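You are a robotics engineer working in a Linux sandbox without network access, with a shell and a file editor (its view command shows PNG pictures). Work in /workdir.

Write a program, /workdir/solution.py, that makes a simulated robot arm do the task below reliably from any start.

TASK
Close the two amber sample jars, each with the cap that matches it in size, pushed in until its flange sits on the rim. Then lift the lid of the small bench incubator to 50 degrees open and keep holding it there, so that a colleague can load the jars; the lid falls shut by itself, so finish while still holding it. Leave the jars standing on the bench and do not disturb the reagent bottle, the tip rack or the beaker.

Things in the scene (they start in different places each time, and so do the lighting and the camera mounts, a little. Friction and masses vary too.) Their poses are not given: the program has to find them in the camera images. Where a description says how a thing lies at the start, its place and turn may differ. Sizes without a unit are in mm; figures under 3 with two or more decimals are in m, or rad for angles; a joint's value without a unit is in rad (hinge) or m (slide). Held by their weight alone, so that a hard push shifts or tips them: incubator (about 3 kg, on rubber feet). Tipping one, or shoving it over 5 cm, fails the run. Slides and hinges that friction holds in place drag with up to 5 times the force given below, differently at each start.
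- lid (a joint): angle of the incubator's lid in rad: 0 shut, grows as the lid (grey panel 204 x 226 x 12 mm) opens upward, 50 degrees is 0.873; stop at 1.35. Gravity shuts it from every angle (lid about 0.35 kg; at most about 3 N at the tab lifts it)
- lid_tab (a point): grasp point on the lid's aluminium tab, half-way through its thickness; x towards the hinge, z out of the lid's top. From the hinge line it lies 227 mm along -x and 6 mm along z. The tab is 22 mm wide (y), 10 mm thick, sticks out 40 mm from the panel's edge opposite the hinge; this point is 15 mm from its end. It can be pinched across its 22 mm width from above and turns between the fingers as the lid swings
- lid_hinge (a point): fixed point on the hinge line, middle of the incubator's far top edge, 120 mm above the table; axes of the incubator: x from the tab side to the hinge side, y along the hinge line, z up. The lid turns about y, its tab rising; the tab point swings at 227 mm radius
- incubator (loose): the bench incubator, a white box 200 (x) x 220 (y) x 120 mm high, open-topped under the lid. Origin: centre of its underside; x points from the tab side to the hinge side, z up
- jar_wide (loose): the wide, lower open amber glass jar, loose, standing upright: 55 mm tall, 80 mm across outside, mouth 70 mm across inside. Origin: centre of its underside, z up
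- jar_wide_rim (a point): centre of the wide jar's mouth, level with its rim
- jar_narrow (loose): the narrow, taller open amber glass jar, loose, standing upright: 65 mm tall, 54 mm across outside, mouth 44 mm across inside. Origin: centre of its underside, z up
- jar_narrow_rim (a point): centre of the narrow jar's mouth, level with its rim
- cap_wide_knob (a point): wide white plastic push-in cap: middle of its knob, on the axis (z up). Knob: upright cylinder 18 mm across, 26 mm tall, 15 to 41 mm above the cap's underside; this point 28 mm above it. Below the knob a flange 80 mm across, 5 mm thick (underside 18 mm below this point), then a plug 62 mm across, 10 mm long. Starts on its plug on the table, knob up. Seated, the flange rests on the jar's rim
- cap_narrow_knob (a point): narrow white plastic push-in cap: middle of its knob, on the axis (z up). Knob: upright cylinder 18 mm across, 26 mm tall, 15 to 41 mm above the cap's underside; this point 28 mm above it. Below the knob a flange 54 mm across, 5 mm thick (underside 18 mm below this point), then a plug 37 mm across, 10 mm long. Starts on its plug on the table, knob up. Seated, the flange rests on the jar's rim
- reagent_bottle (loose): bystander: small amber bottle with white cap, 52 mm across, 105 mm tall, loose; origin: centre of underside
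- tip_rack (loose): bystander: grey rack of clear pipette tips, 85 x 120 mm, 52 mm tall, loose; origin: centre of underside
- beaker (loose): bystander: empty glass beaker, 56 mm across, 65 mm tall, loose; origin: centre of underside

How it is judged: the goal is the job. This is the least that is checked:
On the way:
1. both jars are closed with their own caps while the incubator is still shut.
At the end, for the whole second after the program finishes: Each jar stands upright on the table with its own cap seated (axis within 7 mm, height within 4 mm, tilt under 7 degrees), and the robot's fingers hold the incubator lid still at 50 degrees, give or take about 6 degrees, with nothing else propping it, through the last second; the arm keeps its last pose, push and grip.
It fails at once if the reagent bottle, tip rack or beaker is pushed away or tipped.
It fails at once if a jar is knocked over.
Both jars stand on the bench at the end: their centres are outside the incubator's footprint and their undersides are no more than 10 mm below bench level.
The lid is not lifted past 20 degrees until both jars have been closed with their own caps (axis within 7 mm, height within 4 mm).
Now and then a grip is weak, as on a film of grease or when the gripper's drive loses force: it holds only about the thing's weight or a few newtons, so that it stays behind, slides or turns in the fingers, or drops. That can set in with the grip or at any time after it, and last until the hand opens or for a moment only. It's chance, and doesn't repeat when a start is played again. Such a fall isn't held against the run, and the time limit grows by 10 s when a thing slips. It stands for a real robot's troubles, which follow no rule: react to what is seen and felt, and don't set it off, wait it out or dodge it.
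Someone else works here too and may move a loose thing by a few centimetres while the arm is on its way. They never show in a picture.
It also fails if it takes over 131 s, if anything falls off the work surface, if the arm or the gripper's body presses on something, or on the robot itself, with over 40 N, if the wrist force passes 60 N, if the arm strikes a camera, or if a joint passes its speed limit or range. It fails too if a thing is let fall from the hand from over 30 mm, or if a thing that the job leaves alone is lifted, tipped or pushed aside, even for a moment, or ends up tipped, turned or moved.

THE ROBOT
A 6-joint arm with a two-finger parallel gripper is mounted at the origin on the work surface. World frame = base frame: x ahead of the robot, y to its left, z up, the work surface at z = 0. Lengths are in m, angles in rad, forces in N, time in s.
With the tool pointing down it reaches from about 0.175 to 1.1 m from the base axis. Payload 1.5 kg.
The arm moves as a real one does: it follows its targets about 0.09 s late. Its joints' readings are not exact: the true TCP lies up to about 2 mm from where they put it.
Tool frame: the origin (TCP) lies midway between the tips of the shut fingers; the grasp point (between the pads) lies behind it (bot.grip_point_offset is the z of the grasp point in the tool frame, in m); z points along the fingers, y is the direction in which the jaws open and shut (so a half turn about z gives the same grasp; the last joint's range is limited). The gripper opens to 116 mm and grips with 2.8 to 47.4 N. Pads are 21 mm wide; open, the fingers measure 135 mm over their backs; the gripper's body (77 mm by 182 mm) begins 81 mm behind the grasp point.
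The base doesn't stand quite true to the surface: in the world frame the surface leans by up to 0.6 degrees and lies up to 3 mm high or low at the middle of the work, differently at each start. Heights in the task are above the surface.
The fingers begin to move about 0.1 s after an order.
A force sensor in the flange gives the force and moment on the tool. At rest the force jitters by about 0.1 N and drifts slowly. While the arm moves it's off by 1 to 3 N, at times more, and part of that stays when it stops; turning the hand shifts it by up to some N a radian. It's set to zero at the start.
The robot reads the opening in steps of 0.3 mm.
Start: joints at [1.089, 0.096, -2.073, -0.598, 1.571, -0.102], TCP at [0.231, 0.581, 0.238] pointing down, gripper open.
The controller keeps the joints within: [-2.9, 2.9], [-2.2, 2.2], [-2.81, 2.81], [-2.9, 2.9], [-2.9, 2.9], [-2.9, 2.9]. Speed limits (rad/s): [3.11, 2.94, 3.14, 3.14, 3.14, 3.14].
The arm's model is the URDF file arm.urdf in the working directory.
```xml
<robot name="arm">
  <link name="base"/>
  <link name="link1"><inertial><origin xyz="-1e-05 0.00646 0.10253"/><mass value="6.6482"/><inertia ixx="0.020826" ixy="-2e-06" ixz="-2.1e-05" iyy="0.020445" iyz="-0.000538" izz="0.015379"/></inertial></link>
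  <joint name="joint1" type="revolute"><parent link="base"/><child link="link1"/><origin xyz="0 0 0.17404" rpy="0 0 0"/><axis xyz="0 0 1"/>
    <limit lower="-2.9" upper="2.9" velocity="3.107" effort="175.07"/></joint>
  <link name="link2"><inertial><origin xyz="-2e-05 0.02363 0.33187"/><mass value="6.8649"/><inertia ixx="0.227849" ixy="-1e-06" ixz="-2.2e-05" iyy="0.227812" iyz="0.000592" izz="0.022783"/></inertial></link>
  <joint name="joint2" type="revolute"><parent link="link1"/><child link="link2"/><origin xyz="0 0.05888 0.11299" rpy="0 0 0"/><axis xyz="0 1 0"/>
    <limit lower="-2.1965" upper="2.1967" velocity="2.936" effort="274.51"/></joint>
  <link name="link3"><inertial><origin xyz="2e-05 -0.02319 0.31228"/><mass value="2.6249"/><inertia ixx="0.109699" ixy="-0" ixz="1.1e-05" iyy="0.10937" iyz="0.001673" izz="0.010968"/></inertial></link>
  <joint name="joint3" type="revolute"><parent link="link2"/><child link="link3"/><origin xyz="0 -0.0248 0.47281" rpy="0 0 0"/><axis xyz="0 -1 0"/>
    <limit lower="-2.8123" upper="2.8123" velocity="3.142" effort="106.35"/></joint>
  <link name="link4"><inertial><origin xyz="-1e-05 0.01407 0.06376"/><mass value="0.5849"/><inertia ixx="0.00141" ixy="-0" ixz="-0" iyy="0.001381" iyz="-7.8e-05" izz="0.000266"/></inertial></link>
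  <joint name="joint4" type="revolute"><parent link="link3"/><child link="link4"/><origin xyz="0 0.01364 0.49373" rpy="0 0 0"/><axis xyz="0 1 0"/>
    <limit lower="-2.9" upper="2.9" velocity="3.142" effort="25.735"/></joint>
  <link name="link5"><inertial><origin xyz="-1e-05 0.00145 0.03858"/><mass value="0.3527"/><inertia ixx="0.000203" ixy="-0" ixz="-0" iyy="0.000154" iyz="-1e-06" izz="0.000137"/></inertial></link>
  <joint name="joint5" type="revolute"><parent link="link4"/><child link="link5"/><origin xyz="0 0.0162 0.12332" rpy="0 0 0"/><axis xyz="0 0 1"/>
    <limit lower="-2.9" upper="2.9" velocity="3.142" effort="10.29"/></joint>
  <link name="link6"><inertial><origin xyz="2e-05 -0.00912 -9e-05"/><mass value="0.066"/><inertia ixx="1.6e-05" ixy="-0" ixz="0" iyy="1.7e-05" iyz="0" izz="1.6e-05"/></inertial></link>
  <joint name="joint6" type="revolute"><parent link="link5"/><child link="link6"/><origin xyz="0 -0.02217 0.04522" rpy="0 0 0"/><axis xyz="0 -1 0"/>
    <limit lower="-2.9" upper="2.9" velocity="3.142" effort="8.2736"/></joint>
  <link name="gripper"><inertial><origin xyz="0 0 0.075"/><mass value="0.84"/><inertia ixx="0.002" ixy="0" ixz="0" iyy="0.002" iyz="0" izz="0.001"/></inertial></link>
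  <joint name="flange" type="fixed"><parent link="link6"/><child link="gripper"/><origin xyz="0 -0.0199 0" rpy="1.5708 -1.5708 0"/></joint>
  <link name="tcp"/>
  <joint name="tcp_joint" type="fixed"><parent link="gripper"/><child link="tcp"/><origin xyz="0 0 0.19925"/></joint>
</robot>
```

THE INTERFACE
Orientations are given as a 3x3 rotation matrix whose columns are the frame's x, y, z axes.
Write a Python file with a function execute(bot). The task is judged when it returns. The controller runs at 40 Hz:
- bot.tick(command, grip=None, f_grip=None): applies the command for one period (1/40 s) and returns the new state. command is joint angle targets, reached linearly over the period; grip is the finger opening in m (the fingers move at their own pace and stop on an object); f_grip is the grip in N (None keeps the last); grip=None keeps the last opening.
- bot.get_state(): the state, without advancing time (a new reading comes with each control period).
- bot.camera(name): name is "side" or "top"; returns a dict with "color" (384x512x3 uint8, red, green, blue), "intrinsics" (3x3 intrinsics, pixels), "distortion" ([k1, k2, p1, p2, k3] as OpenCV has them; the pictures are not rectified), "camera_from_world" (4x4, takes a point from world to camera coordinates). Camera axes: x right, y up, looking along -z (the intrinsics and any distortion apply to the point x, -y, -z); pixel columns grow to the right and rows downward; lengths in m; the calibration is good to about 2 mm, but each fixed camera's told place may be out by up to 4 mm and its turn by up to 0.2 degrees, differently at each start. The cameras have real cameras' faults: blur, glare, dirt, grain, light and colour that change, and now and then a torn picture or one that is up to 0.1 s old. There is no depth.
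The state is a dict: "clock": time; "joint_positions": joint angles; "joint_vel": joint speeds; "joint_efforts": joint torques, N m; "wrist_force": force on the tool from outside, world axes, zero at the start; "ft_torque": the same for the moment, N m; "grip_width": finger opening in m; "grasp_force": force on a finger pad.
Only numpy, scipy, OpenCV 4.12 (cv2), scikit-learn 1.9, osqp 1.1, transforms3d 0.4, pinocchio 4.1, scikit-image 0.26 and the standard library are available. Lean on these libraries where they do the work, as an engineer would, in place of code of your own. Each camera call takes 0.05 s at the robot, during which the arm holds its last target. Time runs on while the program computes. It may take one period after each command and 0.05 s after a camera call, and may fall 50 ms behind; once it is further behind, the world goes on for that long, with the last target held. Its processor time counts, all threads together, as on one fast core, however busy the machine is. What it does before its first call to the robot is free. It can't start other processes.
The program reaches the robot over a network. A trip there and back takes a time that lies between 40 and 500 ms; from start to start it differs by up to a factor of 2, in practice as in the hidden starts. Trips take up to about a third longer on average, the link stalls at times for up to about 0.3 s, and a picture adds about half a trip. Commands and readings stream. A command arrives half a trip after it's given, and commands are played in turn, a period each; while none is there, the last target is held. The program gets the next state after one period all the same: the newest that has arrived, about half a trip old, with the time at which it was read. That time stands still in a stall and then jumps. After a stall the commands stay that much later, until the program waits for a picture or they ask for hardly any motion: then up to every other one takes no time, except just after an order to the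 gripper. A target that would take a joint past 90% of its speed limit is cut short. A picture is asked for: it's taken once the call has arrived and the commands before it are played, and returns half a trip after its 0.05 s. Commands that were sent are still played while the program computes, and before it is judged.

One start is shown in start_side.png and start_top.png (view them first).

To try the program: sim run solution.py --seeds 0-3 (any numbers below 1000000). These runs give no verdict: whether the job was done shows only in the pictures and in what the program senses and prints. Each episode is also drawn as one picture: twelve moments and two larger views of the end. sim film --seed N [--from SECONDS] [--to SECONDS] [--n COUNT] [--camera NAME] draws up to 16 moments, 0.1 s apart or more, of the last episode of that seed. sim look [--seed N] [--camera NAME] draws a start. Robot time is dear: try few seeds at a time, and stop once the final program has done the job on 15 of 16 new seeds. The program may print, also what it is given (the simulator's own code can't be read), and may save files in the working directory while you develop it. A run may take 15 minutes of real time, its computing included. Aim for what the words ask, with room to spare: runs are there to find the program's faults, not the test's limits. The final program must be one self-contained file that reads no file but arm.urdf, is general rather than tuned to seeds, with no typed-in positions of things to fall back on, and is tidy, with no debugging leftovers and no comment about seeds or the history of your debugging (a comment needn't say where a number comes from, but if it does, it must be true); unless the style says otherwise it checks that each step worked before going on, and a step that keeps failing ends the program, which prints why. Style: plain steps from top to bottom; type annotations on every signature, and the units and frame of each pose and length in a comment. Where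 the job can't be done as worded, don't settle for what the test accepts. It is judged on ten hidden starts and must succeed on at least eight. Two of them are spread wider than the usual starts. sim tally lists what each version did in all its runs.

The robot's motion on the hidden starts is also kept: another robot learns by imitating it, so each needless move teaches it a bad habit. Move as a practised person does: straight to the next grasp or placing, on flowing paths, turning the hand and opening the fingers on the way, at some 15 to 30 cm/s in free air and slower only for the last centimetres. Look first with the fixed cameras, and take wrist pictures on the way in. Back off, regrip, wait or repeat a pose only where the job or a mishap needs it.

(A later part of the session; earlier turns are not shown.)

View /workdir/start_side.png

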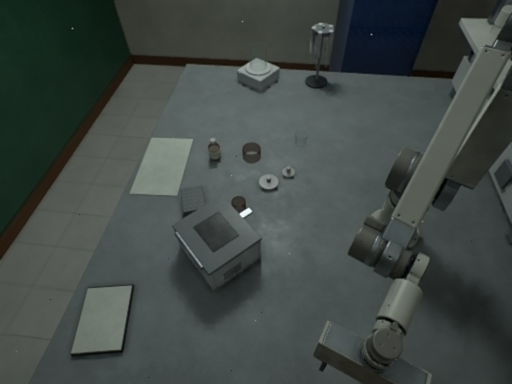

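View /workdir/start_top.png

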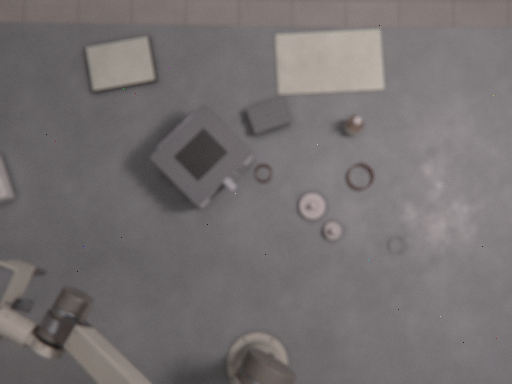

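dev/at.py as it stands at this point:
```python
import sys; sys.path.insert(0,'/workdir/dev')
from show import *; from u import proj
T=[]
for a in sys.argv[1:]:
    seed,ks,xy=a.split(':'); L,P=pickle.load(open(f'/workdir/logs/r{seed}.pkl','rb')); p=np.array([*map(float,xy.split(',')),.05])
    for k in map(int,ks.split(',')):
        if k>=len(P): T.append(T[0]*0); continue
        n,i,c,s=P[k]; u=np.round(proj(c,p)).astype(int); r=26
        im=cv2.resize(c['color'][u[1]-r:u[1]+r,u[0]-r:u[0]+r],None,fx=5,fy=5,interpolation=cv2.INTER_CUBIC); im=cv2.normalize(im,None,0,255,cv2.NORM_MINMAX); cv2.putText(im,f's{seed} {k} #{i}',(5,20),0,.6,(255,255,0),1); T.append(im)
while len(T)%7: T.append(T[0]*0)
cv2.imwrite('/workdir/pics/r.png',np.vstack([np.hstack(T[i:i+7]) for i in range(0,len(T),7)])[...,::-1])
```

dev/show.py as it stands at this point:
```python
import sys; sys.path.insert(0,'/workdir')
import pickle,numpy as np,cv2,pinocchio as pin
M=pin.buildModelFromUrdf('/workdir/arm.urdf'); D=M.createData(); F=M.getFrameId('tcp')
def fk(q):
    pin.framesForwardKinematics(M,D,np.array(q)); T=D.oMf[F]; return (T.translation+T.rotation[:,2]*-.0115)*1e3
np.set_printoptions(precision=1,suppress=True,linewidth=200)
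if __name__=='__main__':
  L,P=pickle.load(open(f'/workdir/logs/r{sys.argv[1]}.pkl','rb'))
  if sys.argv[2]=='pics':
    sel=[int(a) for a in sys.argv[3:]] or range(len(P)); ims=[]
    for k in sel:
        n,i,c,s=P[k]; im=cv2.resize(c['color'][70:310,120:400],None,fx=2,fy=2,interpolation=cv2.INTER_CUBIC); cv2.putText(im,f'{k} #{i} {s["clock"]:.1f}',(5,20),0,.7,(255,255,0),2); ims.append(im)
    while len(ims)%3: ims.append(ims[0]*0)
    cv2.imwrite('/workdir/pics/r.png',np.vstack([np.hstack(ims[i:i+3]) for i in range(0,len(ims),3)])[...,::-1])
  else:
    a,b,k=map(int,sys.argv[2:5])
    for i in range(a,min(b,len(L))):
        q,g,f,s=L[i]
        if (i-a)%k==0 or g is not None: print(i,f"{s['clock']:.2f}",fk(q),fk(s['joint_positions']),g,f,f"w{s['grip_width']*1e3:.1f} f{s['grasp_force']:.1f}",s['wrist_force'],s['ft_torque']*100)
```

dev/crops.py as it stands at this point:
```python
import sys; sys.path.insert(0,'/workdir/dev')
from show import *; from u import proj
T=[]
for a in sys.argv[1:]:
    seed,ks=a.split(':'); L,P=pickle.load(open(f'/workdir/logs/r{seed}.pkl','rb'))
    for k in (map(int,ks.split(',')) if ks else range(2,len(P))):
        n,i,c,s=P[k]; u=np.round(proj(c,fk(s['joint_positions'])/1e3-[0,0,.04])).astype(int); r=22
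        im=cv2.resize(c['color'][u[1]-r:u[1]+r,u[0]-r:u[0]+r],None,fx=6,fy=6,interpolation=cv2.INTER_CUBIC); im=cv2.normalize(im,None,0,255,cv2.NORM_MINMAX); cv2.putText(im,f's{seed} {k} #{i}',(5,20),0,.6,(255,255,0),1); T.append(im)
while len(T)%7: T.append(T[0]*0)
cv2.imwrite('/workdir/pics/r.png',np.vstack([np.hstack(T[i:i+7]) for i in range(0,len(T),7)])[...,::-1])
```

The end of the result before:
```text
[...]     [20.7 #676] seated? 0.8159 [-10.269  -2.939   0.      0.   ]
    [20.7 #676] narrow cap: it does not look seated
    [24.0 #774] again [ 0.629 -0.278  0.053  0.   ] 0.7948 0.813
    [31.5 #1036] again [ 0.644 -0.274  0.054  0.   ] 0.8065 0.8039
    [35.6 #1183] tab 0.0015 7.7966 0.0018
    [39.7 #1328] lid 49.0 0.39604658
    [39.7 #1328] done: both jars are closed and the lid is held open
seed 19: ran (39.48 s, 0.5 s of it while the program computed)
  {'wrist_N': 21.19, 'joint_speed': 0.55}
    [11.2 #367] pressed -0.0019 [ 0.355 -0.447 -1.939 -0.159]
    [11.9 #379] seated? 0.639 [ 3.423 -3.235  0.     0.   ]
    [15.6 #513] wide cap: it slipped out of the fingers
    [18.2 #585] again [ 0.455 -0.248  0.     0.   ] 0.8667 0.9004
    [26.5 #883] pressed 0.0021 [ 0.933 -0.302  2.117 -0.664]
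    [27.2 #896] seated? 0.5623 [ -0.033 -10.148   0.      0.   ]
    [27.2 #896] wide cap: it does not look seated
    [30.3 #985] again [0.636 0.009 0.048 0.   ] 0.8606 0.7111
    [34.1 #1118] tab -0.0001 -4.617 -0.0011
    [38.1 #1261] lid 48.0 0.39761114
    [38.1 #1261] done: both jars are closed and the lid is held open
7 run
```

```bash
cd /workdir; awk '/^seed 18: /,/^seed 19 drawn/' logs/out.txt | grep -v drawn; python dev/at.py 8:1,5,6,7,9,11,12:.497,-.356 18:1,6,7,8,9,10,11:.64,-.278 19:8,9,10,11,12,13,14:.636,.01 14:1,2,3,4,5,6,7:.63,-.24 15:1,2,3,4,5,6,7:.7,-.14; python dev/show.py 19 455 520 3
```

View /workdir/pics/r.png

```text
seed 18: ran (41.17 s, 0.28 s of it while the program computed)
  peaks (forces smoothed over 0.04 s; joint_speed as a share of its limit): {'wrist_N': 16.61, 'joint_speed': 0.6}; upsets: ['cap_wide was moved 35 mm at 3.6 s']
  printed:
    [4.6 #123]   cal 1.5449 0.9679 0.9829
    [4.6 #123] track 0.0916 1.0 [-4.268 -5.044  0.     0.   ] 0.8414 0.875 [30.059 16.494  0.     0.   ]
    [8.5 #260]   cal 1.4842 0.8386 0.7083
    [8.5 #260]   cal -0.5825 0.7324 0.2439
    [8.5 #260] held 0.8138 0.0005 [1.589 0.074 1.071 1.22 ]
    [8.5 #260] track 0.8561 0.7115 [-0.205  0.191  0.     0.   ] 0.8546 0.7115 [-0.198  0.183  0.     0.   ]
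    [10.7 #348] pressed -0.0008 [ 0.158 -0.154 -0.756 -0.135]
    [11.4 #360] seated? 0.8264 [ 1.058 -1.204  0.     0.   ]
    [13.4 #419]   cal -0.9245 0.9235 0.8579
    [13.4 #419] track 0.7959 1.0 [0.084 0.753 0.    0.   ] 0.7981 1.0 [0.074 0.748 0.    0.   ]
    [17.1 #551]   cal 0.1148 0.7869 0.6888
    [17.1 #551]   cal -1.611 0.4895 0.0498
    [17.1 #551] held 0.5439 -0.0008 [ 0.914 -0.809  2.54  -0.037]
    [17.1 #551] track 0.7248 0.6538 [-0.018 -0.883  0.     0.   ] 0.7111 0.6538 [ 0.043 -1.013  0.     0.   ]
    [19.9 #664] pressed -0.0046 [ 0.236  0.217 -4.646  0.525]
    [20.7 #676] seated? 0.8159 [-10.269  -2.939   0.      0.   ]
    [20.7 #676] narrow cap: it does not look seated
    [24.0 #774] again [ 0.629 -0.278  0.053  0.   ] 0.7948 0.813
    [24.1 #774] track 0.0 0.5192 [-3. -3.  0.  0.] 0.4414 1.0 [69.827 58.718  0.     0.   ]
    [31.5 #1036] again [ 0.644 -0.274  0.054  0.   ] 0.8065 0.8039
    [31.5 #1036] track 0.6481 0.3462 [ 0.049 -0.476  0.     0.   ] 0.4009 1.0 [70.222 58.343  0.     0.   ]
    [34.3 #1131] track 0.6429 1.0 [ 0.489 -0.376  0.    -2.446] 0.6429 1.0 [ 0.508 -0.359  0.    -1.851]
    [35.6 #1183] tab 0.0015 7.7966 0.0018
    [39.7 #1328] lid 49.0 0.39604658
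    [39.7 #1328] done: both jars are closed and the lid is held open
seed 19: ran (39.48 s, 0.5 s of it while the program computed)
  peaks (forces smoothed over 0.04 s; joint_speed as a share of its limit): {'wrist_N': 21.19, 'joint_speed': 0.55}
  printed:
    [4.4 #115]   cal 4.1767 0.9574 0.9817
    [4.4 #115] track 0.7762 1.0 [0.184 0.289 0.    0.   ] 0.7775 1.0 [0.168 0.278 0.    0.   ]
    [8.7 #270]   cal 0.9827 0.8935 0.7853
    [8.7 #270]   cal 0.9488 0.3028 0.0013
    [8.7 #270] held 0.3365 -0.0016 [0.101 0.97  0.762 0.907]
    [8.7 #270] track 0.8503 0.8462 [-0.086  0.078  0.     0.   ] 0.8514 0.8462 [-0.1   -0.005  0.     0.   ]
    [11.2 #367] pressed -0.0019 [ 0.355 -0.447 -1.939 -0.159]
    [11.9 #379] seated? 0.639 [ 3.423 -3.235  0.     0.   ]
    [13.5 #427]   cal -0.2164 0.9573 0.8507
    [13.5 #427] track 0.8972 1.0 [-0.203 -0.043  0.     0.   ] 0.8978 1.0 [-0.188 -0.047  0.     0.   ]
    [15.6 #513] wide cap: it slipped out of the fingers
    [18.2 #585] again [ 0.455 -0.248  0.     0.   ] 0.8667 0.9004
    [18.2 #585] track 0.6303 1.0 [-0.013  0.628  0.     0.   ] 0.6345 1.0 [-0.028  0.657  0.     0.   ]
    [20.3 #650]   cal -1.6941 0.9698 0.8511
    [20.3 #650] track 0.8818 1.0 [-0.065 -0.133  0.     0.   ] 0.8823 1.0 [-0.067 -0.081  0.     0.   ]
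    [24.6 #804]   cal 2.5796 0.7897 0.7538
    [24.6 #804]   cal 1.612 0.6226 0.1865
    [24.6 #804] held 0.6918 0.0022 [0.966 0.781 2.207 1.232]
    [24.6 #804] track 0.0 0.0 [0. 0. 0. 0.] 0.0 0.0 [25.225 40.972  0.     0.   ]
    [26.5 #883] pressed 0.0021 [ 0.933 -0.302  2.117 -0.664]
    [27.2 #896] seated? 0.5623 [ -0.033 -10.148   0.      0.   ]
    [27.2 #896] wide cap: it does not look seated
    [30.3 #985] again [0.636 0.009 0.048 0.   ] 0.8606 0.7111
    [30.3 #985] track 0.0 0.0 [0. 0. 0. 0.] 0.0 0.0 [26.694 59.469  0.     0.   ]
    [32.8 #1067] track 0.6028 1.0 [ 0.226 -0.423  0.    -1.793] 0.6014 1.0 [ 0.227 -0.413  0.    -1.673]
    [34.1 #1118] tab -0.0001 -4.617 -0.0011
    [38.1 #1261] lid 48.0 0.39761114
    [38.1 #1261] done: both jars are closed and the lid is held open
455 14.20 [ 455.6 -248.1   34. ] [ 457.1 -249.1   51.4] None None w49.9 f0.0 [-0.4  0.6 -0.2] [-1.4  1.2 -0. ]
458 14.28 [ 455.6 -248.1   34. ] [ 455.8 -248.1   39.2] None None w49.9 f0.0 [ 0.6  0.6 -1.3] [-0.3  1.9  0.3]
461 14.35 [ 455.6 -248.1   34. ] [ 455.  -247.6   33.7] None None w49.9 f0.0 [-0.5  0.1 -0.7] [-0.3  2.4 -1.9]
464 14.42 [ 455.6 -248.1   34. ] [ 455.  -247.6   32.3] None None w49.9 f0.0 [-0.6  0.4 -0.3] [-0.7  1.1 -1.4]
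467 14.51 [ 455.6 -248.1   34. ] [ 455.5 -247.9   32.7] None None w49.6 f0.0 [-0.3  0.1  0.3] [-1.2 -0.4  0.3]
470 14.57 [ 455.6 -248.1   34. ] [ 455.5 -247.9   32.7] None None w44.7 f0.0 [-0.3  0.2 -0.3] [-0.1 -0.5 -0.7]
473 14.65 [ 455.6 -248.1   34. ] [ 455.5 -247.9   32.7] None None w34.8 f0.0 [-0.6  0.4 -0.2] [0.  0.4 0.2]
476 14.72 [ 455.6 -248.1   34. ] [ 455.5 -247.9   32.8] None None w24.9 f0.0 [-0.6  0.3 -0.2] [ 0.4 -0.  -2.4]
479 14.80 [ 455.6 -248.1   34. ] [ 455.5 -247.9   33.1] None None w17.2 f25.0 [-0.7 -0.1 -0.9] [-0.7 -0.2 -0.2]
482 14.88 [ 455.6 -248.1   34.1] [ 455.2 -247.7   33.3] None None w17.2 f25.0 [-0.4  0.2 -0.9] [ 1.4 -0.  -1. ]
485 14.96 [ 455.6 -248.1   35.1] [ 455.2 -247.7   33.5] None None w17.2 f25.0 [-0.5  0.5 -1.1] [-0.7 -0.8 -1.6]
488 15.02 [ 455.6 -248.1   39. ] [ 455.2 -247.7   33.6] None None w17.2 f25.0 [-0.5  0.4 -1.2] [ 0.8  0.5 -1.1]
491 15.10 [ 455.6 -248.1   47.3] [ 455.3 -247.7   33.7] None None w17.9 f5.9 [-0.   0.7 -0.7] [3.1 6.3 0.4]
494 15.18 [ 455.6 -248.1   60.7] [ 455.3 -247.8   33.8] None None w17.9 f5.2 [-0.4  0.5 -1.4] [ 2.3  2.5 -0.1]
497 15.25 [ 455.6 -248.1   78.4] [ 455.6 -248.    34.5] None None w17.9 f5.2 [-0.5  0.6 -0.9] [ 1.7  3.  -1.2]
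500 15.33 [ 455.6 -248.1   98.6] [ 456.4 -248.5   37.8] None None w17.6 f5.2 [-0.1 -0.  -1.6] [ 1.  -2.5  1.2]
503 15.40 [ 455.6 -248.1  119.5] [ 455.7 -248.1   42.6] None None w17.6 f5.2 [-0.3 -0.1 -2.2] [-0.3 -0.4  0.8]
506 15.48 [ 456.1 -247.3  140.3] [ 455.1 -247.6   54.5] None None w8.3 f0.0 [-0.2  1.  -2.2] [ 2.7 -0.2 -0.6]
509 15.56 [ 456.7 -246.5  153.9] [ 454.8 -247.4   70.5] None None w1.8 f0.0 [ 0.2  1.2 -1.2] [-1.  -0.7 -1.6]
512 15.62 [ 456.9 -246.2  157.4] [ 453.7 -246.6   87.2] None None w0.6 f0.0 [ 0.7  0.5 -1.3] [ 0.4 -1.4  0.5]
513 15.65 [ 456.9 -246.2  157.4] [ 453.  -246.1   93.7] 0.05 25.0 w0.3 f0.0 [ 0.3  0.8 -0.2] [-0.1 -0.8  0.2]
515 15.70 [ 456.9 -246.2  157.4] [ 451.7 -245.2  106.9] None None w0.3 f0.0 [-0.3  0.2 -0.4] [ 2.1  4.3 -0.5]
518 15.78 [ 456.9 -246.2  157.4] [ 451.1 -244.6  127.5] None None w0.3 f0.0 [ 0.1 -0.2 -0.9] [ 2.2  1.9 -1.3]
```

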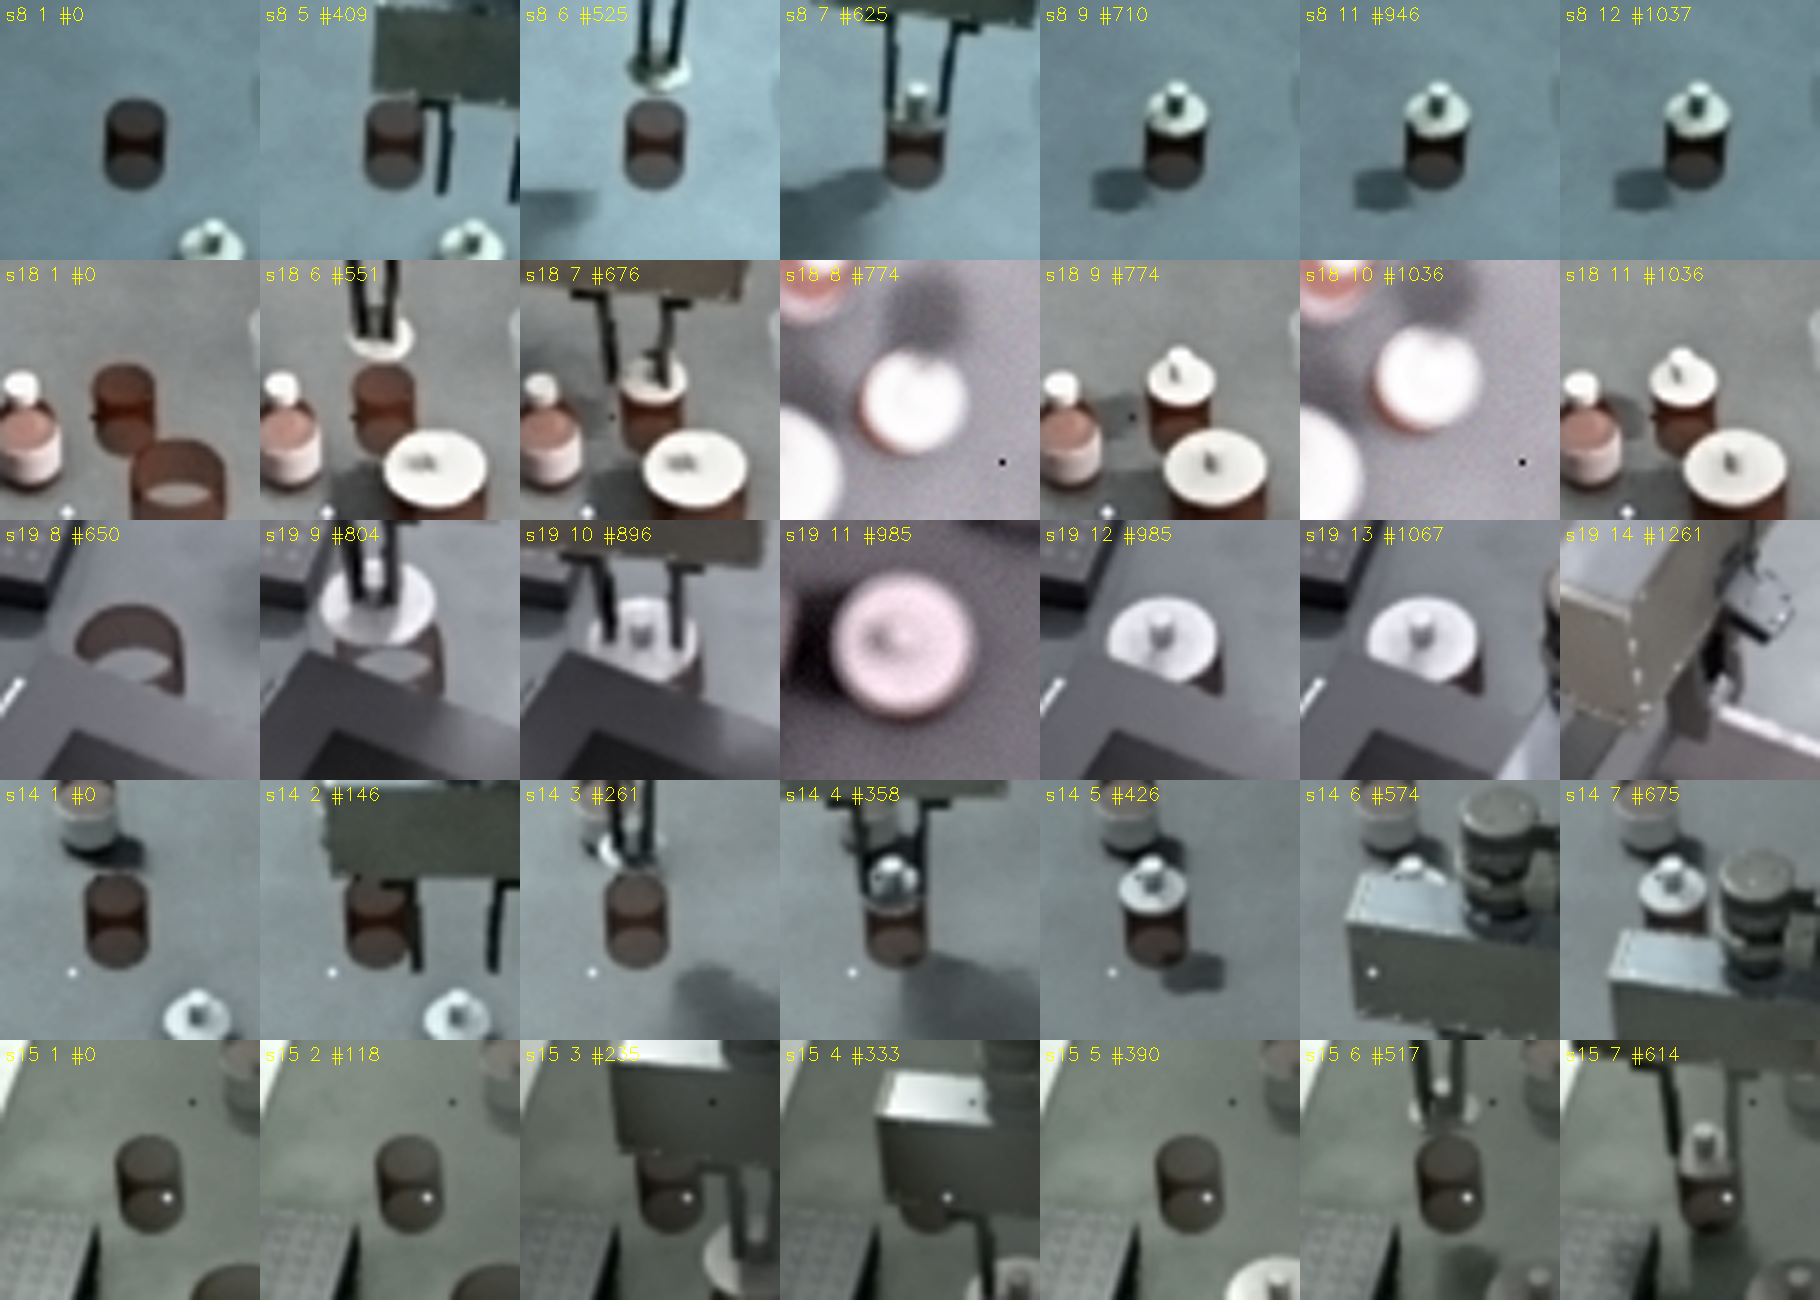

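```bash
cd /workdir; python dev/show.py 18 425 480 5; echo; python dev/show.py 18 600 690 3; python dev/crops.py 18:5,6,7 
```

```text
425 13.54 [ 414.4 -286.1   81.9] [ 414.8 -286.8   88. ] None None w49.9 f0.0 [-0.6 -1.5  0.3] [0.2 2.2 1.9]
430 13.67 [ 414.6 -286.3   66.5] [ 414.7 -286.7   87.3] None None w49.9 f0.0 [-0.7 -1.6  0.4] [-0.9  1.2  2.4]
435 13.79 [ 415.  -286.5   46.5] [ 414.3 -286.4   86.2] None None w49.9 f0.0 [-0.5 -1.1  0.3] [0.8 3.9 2.4]
440 13.91 [ 415.1 -286.7   35.8] [ 415.  -287.    80.9] None None w49.9 f0.0 [ 0.3 -0.7  1.5] [-1.   2.2  3.8]
445 14.04 [ 415.2 -286.7   34. ] [ 415.4 -287.3   62.6] None None w49.9 f0.0 [-0.7 -1.2  0.7] [-1.9  0.4  3.1]
446 14.07 [ 415.2 -286.7   34. ] [ 415.2 -287.2   58.1] 0.0 25.0 w49.9 f0.0 [-0.2 -1.9  1.2] [-2.7  0.8  2.3]
450 14.17 [ 415.2 -286.7   34. ] [ 413.7 -285.8   41.2] None None w49.9 f0.0 [-0.5 -2.1 -0.5] [0.7 2.  3.6]
455 14.29 [ 415.2 -286.7   34. ] [ 412.4 -284.7   31.3] None None w49.9 f0.0 [-0.3 -1.  -0.3] [-0.7  2.   1.6]
460 14.42 [ 415.2 -286.7   34. ] [ 412.9 -285.2   31.5] None None w49.6 f0.0 [ 0.3 -1.3  0.2] [-1.3 -0.4  4.7]
465 14.53 [ 415.2 -286.7   34. ] [ 413.  -285.2   31.5] None None w37.9 f0.0 [ 0.1 -1.3  0.1] [0.5 1.5 3.6]
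470 14.67 [ 415.2 -286.7   34. ] [ 413.1 -285.3   32. ] None None w20.6 f0.0 [-0.3 -1.3 -0.2] [-2.1  3.4  2.3]
475 14.79 [ 415.2 -286.7   34.1] [ 413.4 -285.6   32.7] None None w17.2 f25.0 [-0.2 -0.9 -0.8] [1.5 0.4 1.5]

600 18.36 [ 644.6 -273.8   93.8] [ 644.8 -273.6   98.3] None None w17.6 f13.5 [-0.  -1.4 -0.2] [0.2 1.3 4.1]
603 18.43 [ 644.6 -273.8   92.9] [ 644.8 -273.7   97.2] None None w17.6 f13.5 [-0.3 -1.3 -0.1] [-1.6  2.3  2.7]
606 18.51 [ 644.6 -273.8   92. ] [ 644.9 -273.7   96.3] None None w17.6 f13.5 [ 0.1 -1.2  0.1] [-0.1  3.4  3.7]
609 18.58 [ 644.6 -273.8   91.1] [ 645.  -273.7   95.4] None None w17.6 f13.5 [-0.2 -1.1  0.3] [5.2 7.6 3.2]
612 18.65 [ 644.6 -273.8   90.2] [ 645.  -273.8   94.7] None None w17.6 f13.5 [-0.3 -1.1  0.2] [4.8 4.1 2.2]
615 18.73 [ 644.6 -273.8   89.3] [ 645.1 -273.8   93.7] None None w17.6 f13.5 [-0.4 -1.1 -0.1] [4.6 5.1 3.4]
618 18.81 [ 644.6 -273.8   88.4] [ 645.2 -273.8   92.9] None None w17.6 f13.5 [-0.4 -1.  -0.2] [6.1 4.4 2.4]
621 18.88 [ 644.6 -273.8   87.5] [ 645.  -273.8   91.8] None None w17.6 f13.5 [-0.3 -0.9 -0.3] [-0.4  2.   2. ]
624 18.96 [ 644.6 -273.8   86.6] [ 644.7 -273.6   90.6] None None w17.6 f13.5 [ 0.1 -0.5 -0.2] [1.  3.8 0.6]
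627 19.03 [ 644.6 -273.8   86. ] [ 644.5 -273.5   89.6] None None w17.6 f13.5 [ 0.  -0.6 -0.1] [-1.   2.8  0.8]
630 19.11 [ 644.6 -273.8   85.6] [ 644.6 -273.6   88.8] None None w17.6 f13.5 [-0.1 -0.8  1.4] [0.  7.7 2.7]
633 19.18 [ 644.6 -273.8   85.1] [ 644.8 -273.7   88.2] None None w17.6 f13.5 [-0.  -0.6  2. ] [0.2 7.6 2.3]
636 19.26 [ 644.6 -273.8   84.7] [ 644.8 -273.7   87.4] None None w17.6 f13.5 [-0.2 -0.8  1.6] [-1.2  7.2  1.5]
639 19.33 [ 644.6 -273.8   84.2] [ 644.9 -273.7   86.6] None None w17.6 f13.5 [-0.1 -1.   1.8] [-1.5  6.5  3. ]
642 19.41 [ 644.6 -273.8   83.8] [ 644.9 -273.7   86. ] None None w17.6 f13.5 [-0.2 -1.4  1.7] [1.5 4.7 3.4]
645 19.48 [ 644.6 -273.8   83.3] [ 644.9 -273.7   85.6] None None w17.6 f13.5 [-0.3 -1.1  1.4] [-0.5  6.8  4.2]
648 19.56 [ 644.6 -273.8   82.9] [ 644.9 -273.7   85.2] None None w17.6 f13.5 [ 0.  -1.7  1.5] [0.2 6.2 2. ]
651 19.62 [ 644.6 -273.8   82.4] [ 645.  -273.7   84.8] None None w17.6 f13.5 [-0.5 -1.7  1.7] [-0.1  6.9  3.7]
654 19.71 [ 644.6 -273.8   82. ] [ 645.  -273.7   84.3] None None w17.6 f13.5 [-0.4 -1.4  1.7] [-0.5  5.8  3.6]
657 19.78 [ 644.6 -273.8   81.5] [ 645.  -273.7   83.9] None None w17.6 f13.5 [-0.5 -1.   1.2] [0.6 5.4 2.9]
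660 19.85 [ 644.6 -273.8   81.1] [ 644.9 -273.7   83.4] None None w17.6 f13.5 [-0.  -1.1  1.5] [-1.7 -7.7  3.6]
663 19.93 [ 644.6 -273.8   80.6] [ 644.8 -273.6   82.9] None None w17.6 f14.5 [-0.9 -0.5  5.8] [13.8 12.6  3.4]
664 19.96 [ 644.6 -273.8   80.6] [ 644.9 -273.7   82.9] 0.05 25.0 w17.6 f14.2 [-0.8 -0.7  6. ] [ 9.1 15.4  2.9]
666 20.01 [ 644.6 -273.8   80.9] [ 645.1 -273.8   82.9] None None w17.6 f14.1 [-1.4 -0.3  8.2] [14.4 29.5  4.6]
669 20.07 [ 644.6 -273.8   81.8] [ 645.3 -273.9   82.9] None None w17.6 f14.0 [-1.8 -0.6  9.5] [15.9 38.2  2.3]
672 20.16 [ 644.6 -273.8   82.6] [ 645.6 -274.1   82.8] None None w17.9 f14.2 [-2.  -0.4 12.3] [19.9 51.9  3.8]
675 20.23 [ 644.6 -273.8   82.9] [ 645.8 -274.2   82.8] None None w17.9 f14.3 [-2.4 -0.4 14.5] [22.  64.2  1.2]
678 20.75 [ 644.6 -273.8   83.5] [ 646.1 -274.3   82.9] None None w49.9 f6.5 [ 2.3 -1.1 11.3] [  0.1 -18.1   3.3]
681 20.83 [ 644.6 -273.8   86.2] [ 646.1 -274.3   82.9] None None w49.9 f6.5 [ 2.2 -1.  11.3] [ -1.1 -19.2   4.8]
684 20.91 [ 644.6 -273.8   92.8] [ 646.1 -274.3   82.9] None None w49.9 f6.5 [ 2.2 -1.3 11.4] [ -1.4 -19.7   5. ]
687 20.98 [ 644.6 -273.8  104.5] [ 646.1 -274.3   82.9] None None w49.9 f6.5 [ 2.3 -1.1 11.3] [ -0.6 -19.1   3.4]
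```

```bash
cd /workdir/dev; python - <<'E'
import pickle,glob,numpy as np,cv2
sets=[]
for f in glob.glob('../logs/r*.pkl'):
    L,P=pickle.load(open(f,'rb'))
    for n in('side','top'): sets.append((f,n,[p[2]['color'] for p in P if p[0]==n]))
for f in glob.glob('../data/s*.pkl'):
    d=pickle.load(open(f,'rb'))
    for n in d: sets.append((f,n,[c['color'] for c in d[n]]))
out=[];N=0
for f,n,ims in sets:
    for k,im in enumerate(ims):
        N+=1; g=cv2.blur(im.mean(2).astype('f'),(5,1)); d=np.abs(np.diff(g,axis=0)).mean(1)
        r=d[2:-2]/((d[:-4]+d[4:])/2+.05); out.append((r.max(),r.argmax()+2,f,n,k,im))
out.sort(key=lambda o:-o[0]); print(N)
for o in out[:14]: print(o[:5])
cv2.imwrite('../pics/r.png',np.vstack([np.hstack([o[5] for o in out[i:i+3]]) for i in(0,3)])[...,::-1])
E
```

View /workdir/pics/r.png

```text
314
(np.float32(8.214805), np.int64(338), '../logs/r9.pkl', 'side', 3)
(np.float32(8.107871), np.int64(338), '../logs/r9.pkl', 'side', 5)
(np.float32(8.100295), np.int64(338), '../logs/r9.pkl', 'side', 2)
(np.float32(8.035028), np.int64(338), '../logs/r9.pkl', 'side', 4)
(np.float32(7.927546), np.int64(338), '../logs/r9.pkl', 'side', 6)
(np.float32(7.9171705), np.int64(338), '../logs/r9.pkl', 'side', 7)
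(np.float32(7.9108334), np.int64(338), '../logs/r9.pkl', 'side', 8)
(np.float32(7.828779), np.int64(338), '../logs/r9.pkl', 'side', 1)
(np.float32(7.369228), np.int64(345), '../logs/r3.pkl', 'side', 2)
(np.float32(7.3076305), np.int64(345), '../logs/r3.pkl', 'side', 1)
(np.float32(7.18257), np.int64(345), '../logs/r3.pkl', 'side', 3)
(np.float32(7.1774616), np.int64(345), '../logs/r3.pkl', 'side', 4)
(np.float32(7.169125), np.int64(345), '../logs/r3.pkl', 'side', 7)
(np.float32(7.0813384), np.int64(345), '../logs/r3.pkl', 'side', 6)
```

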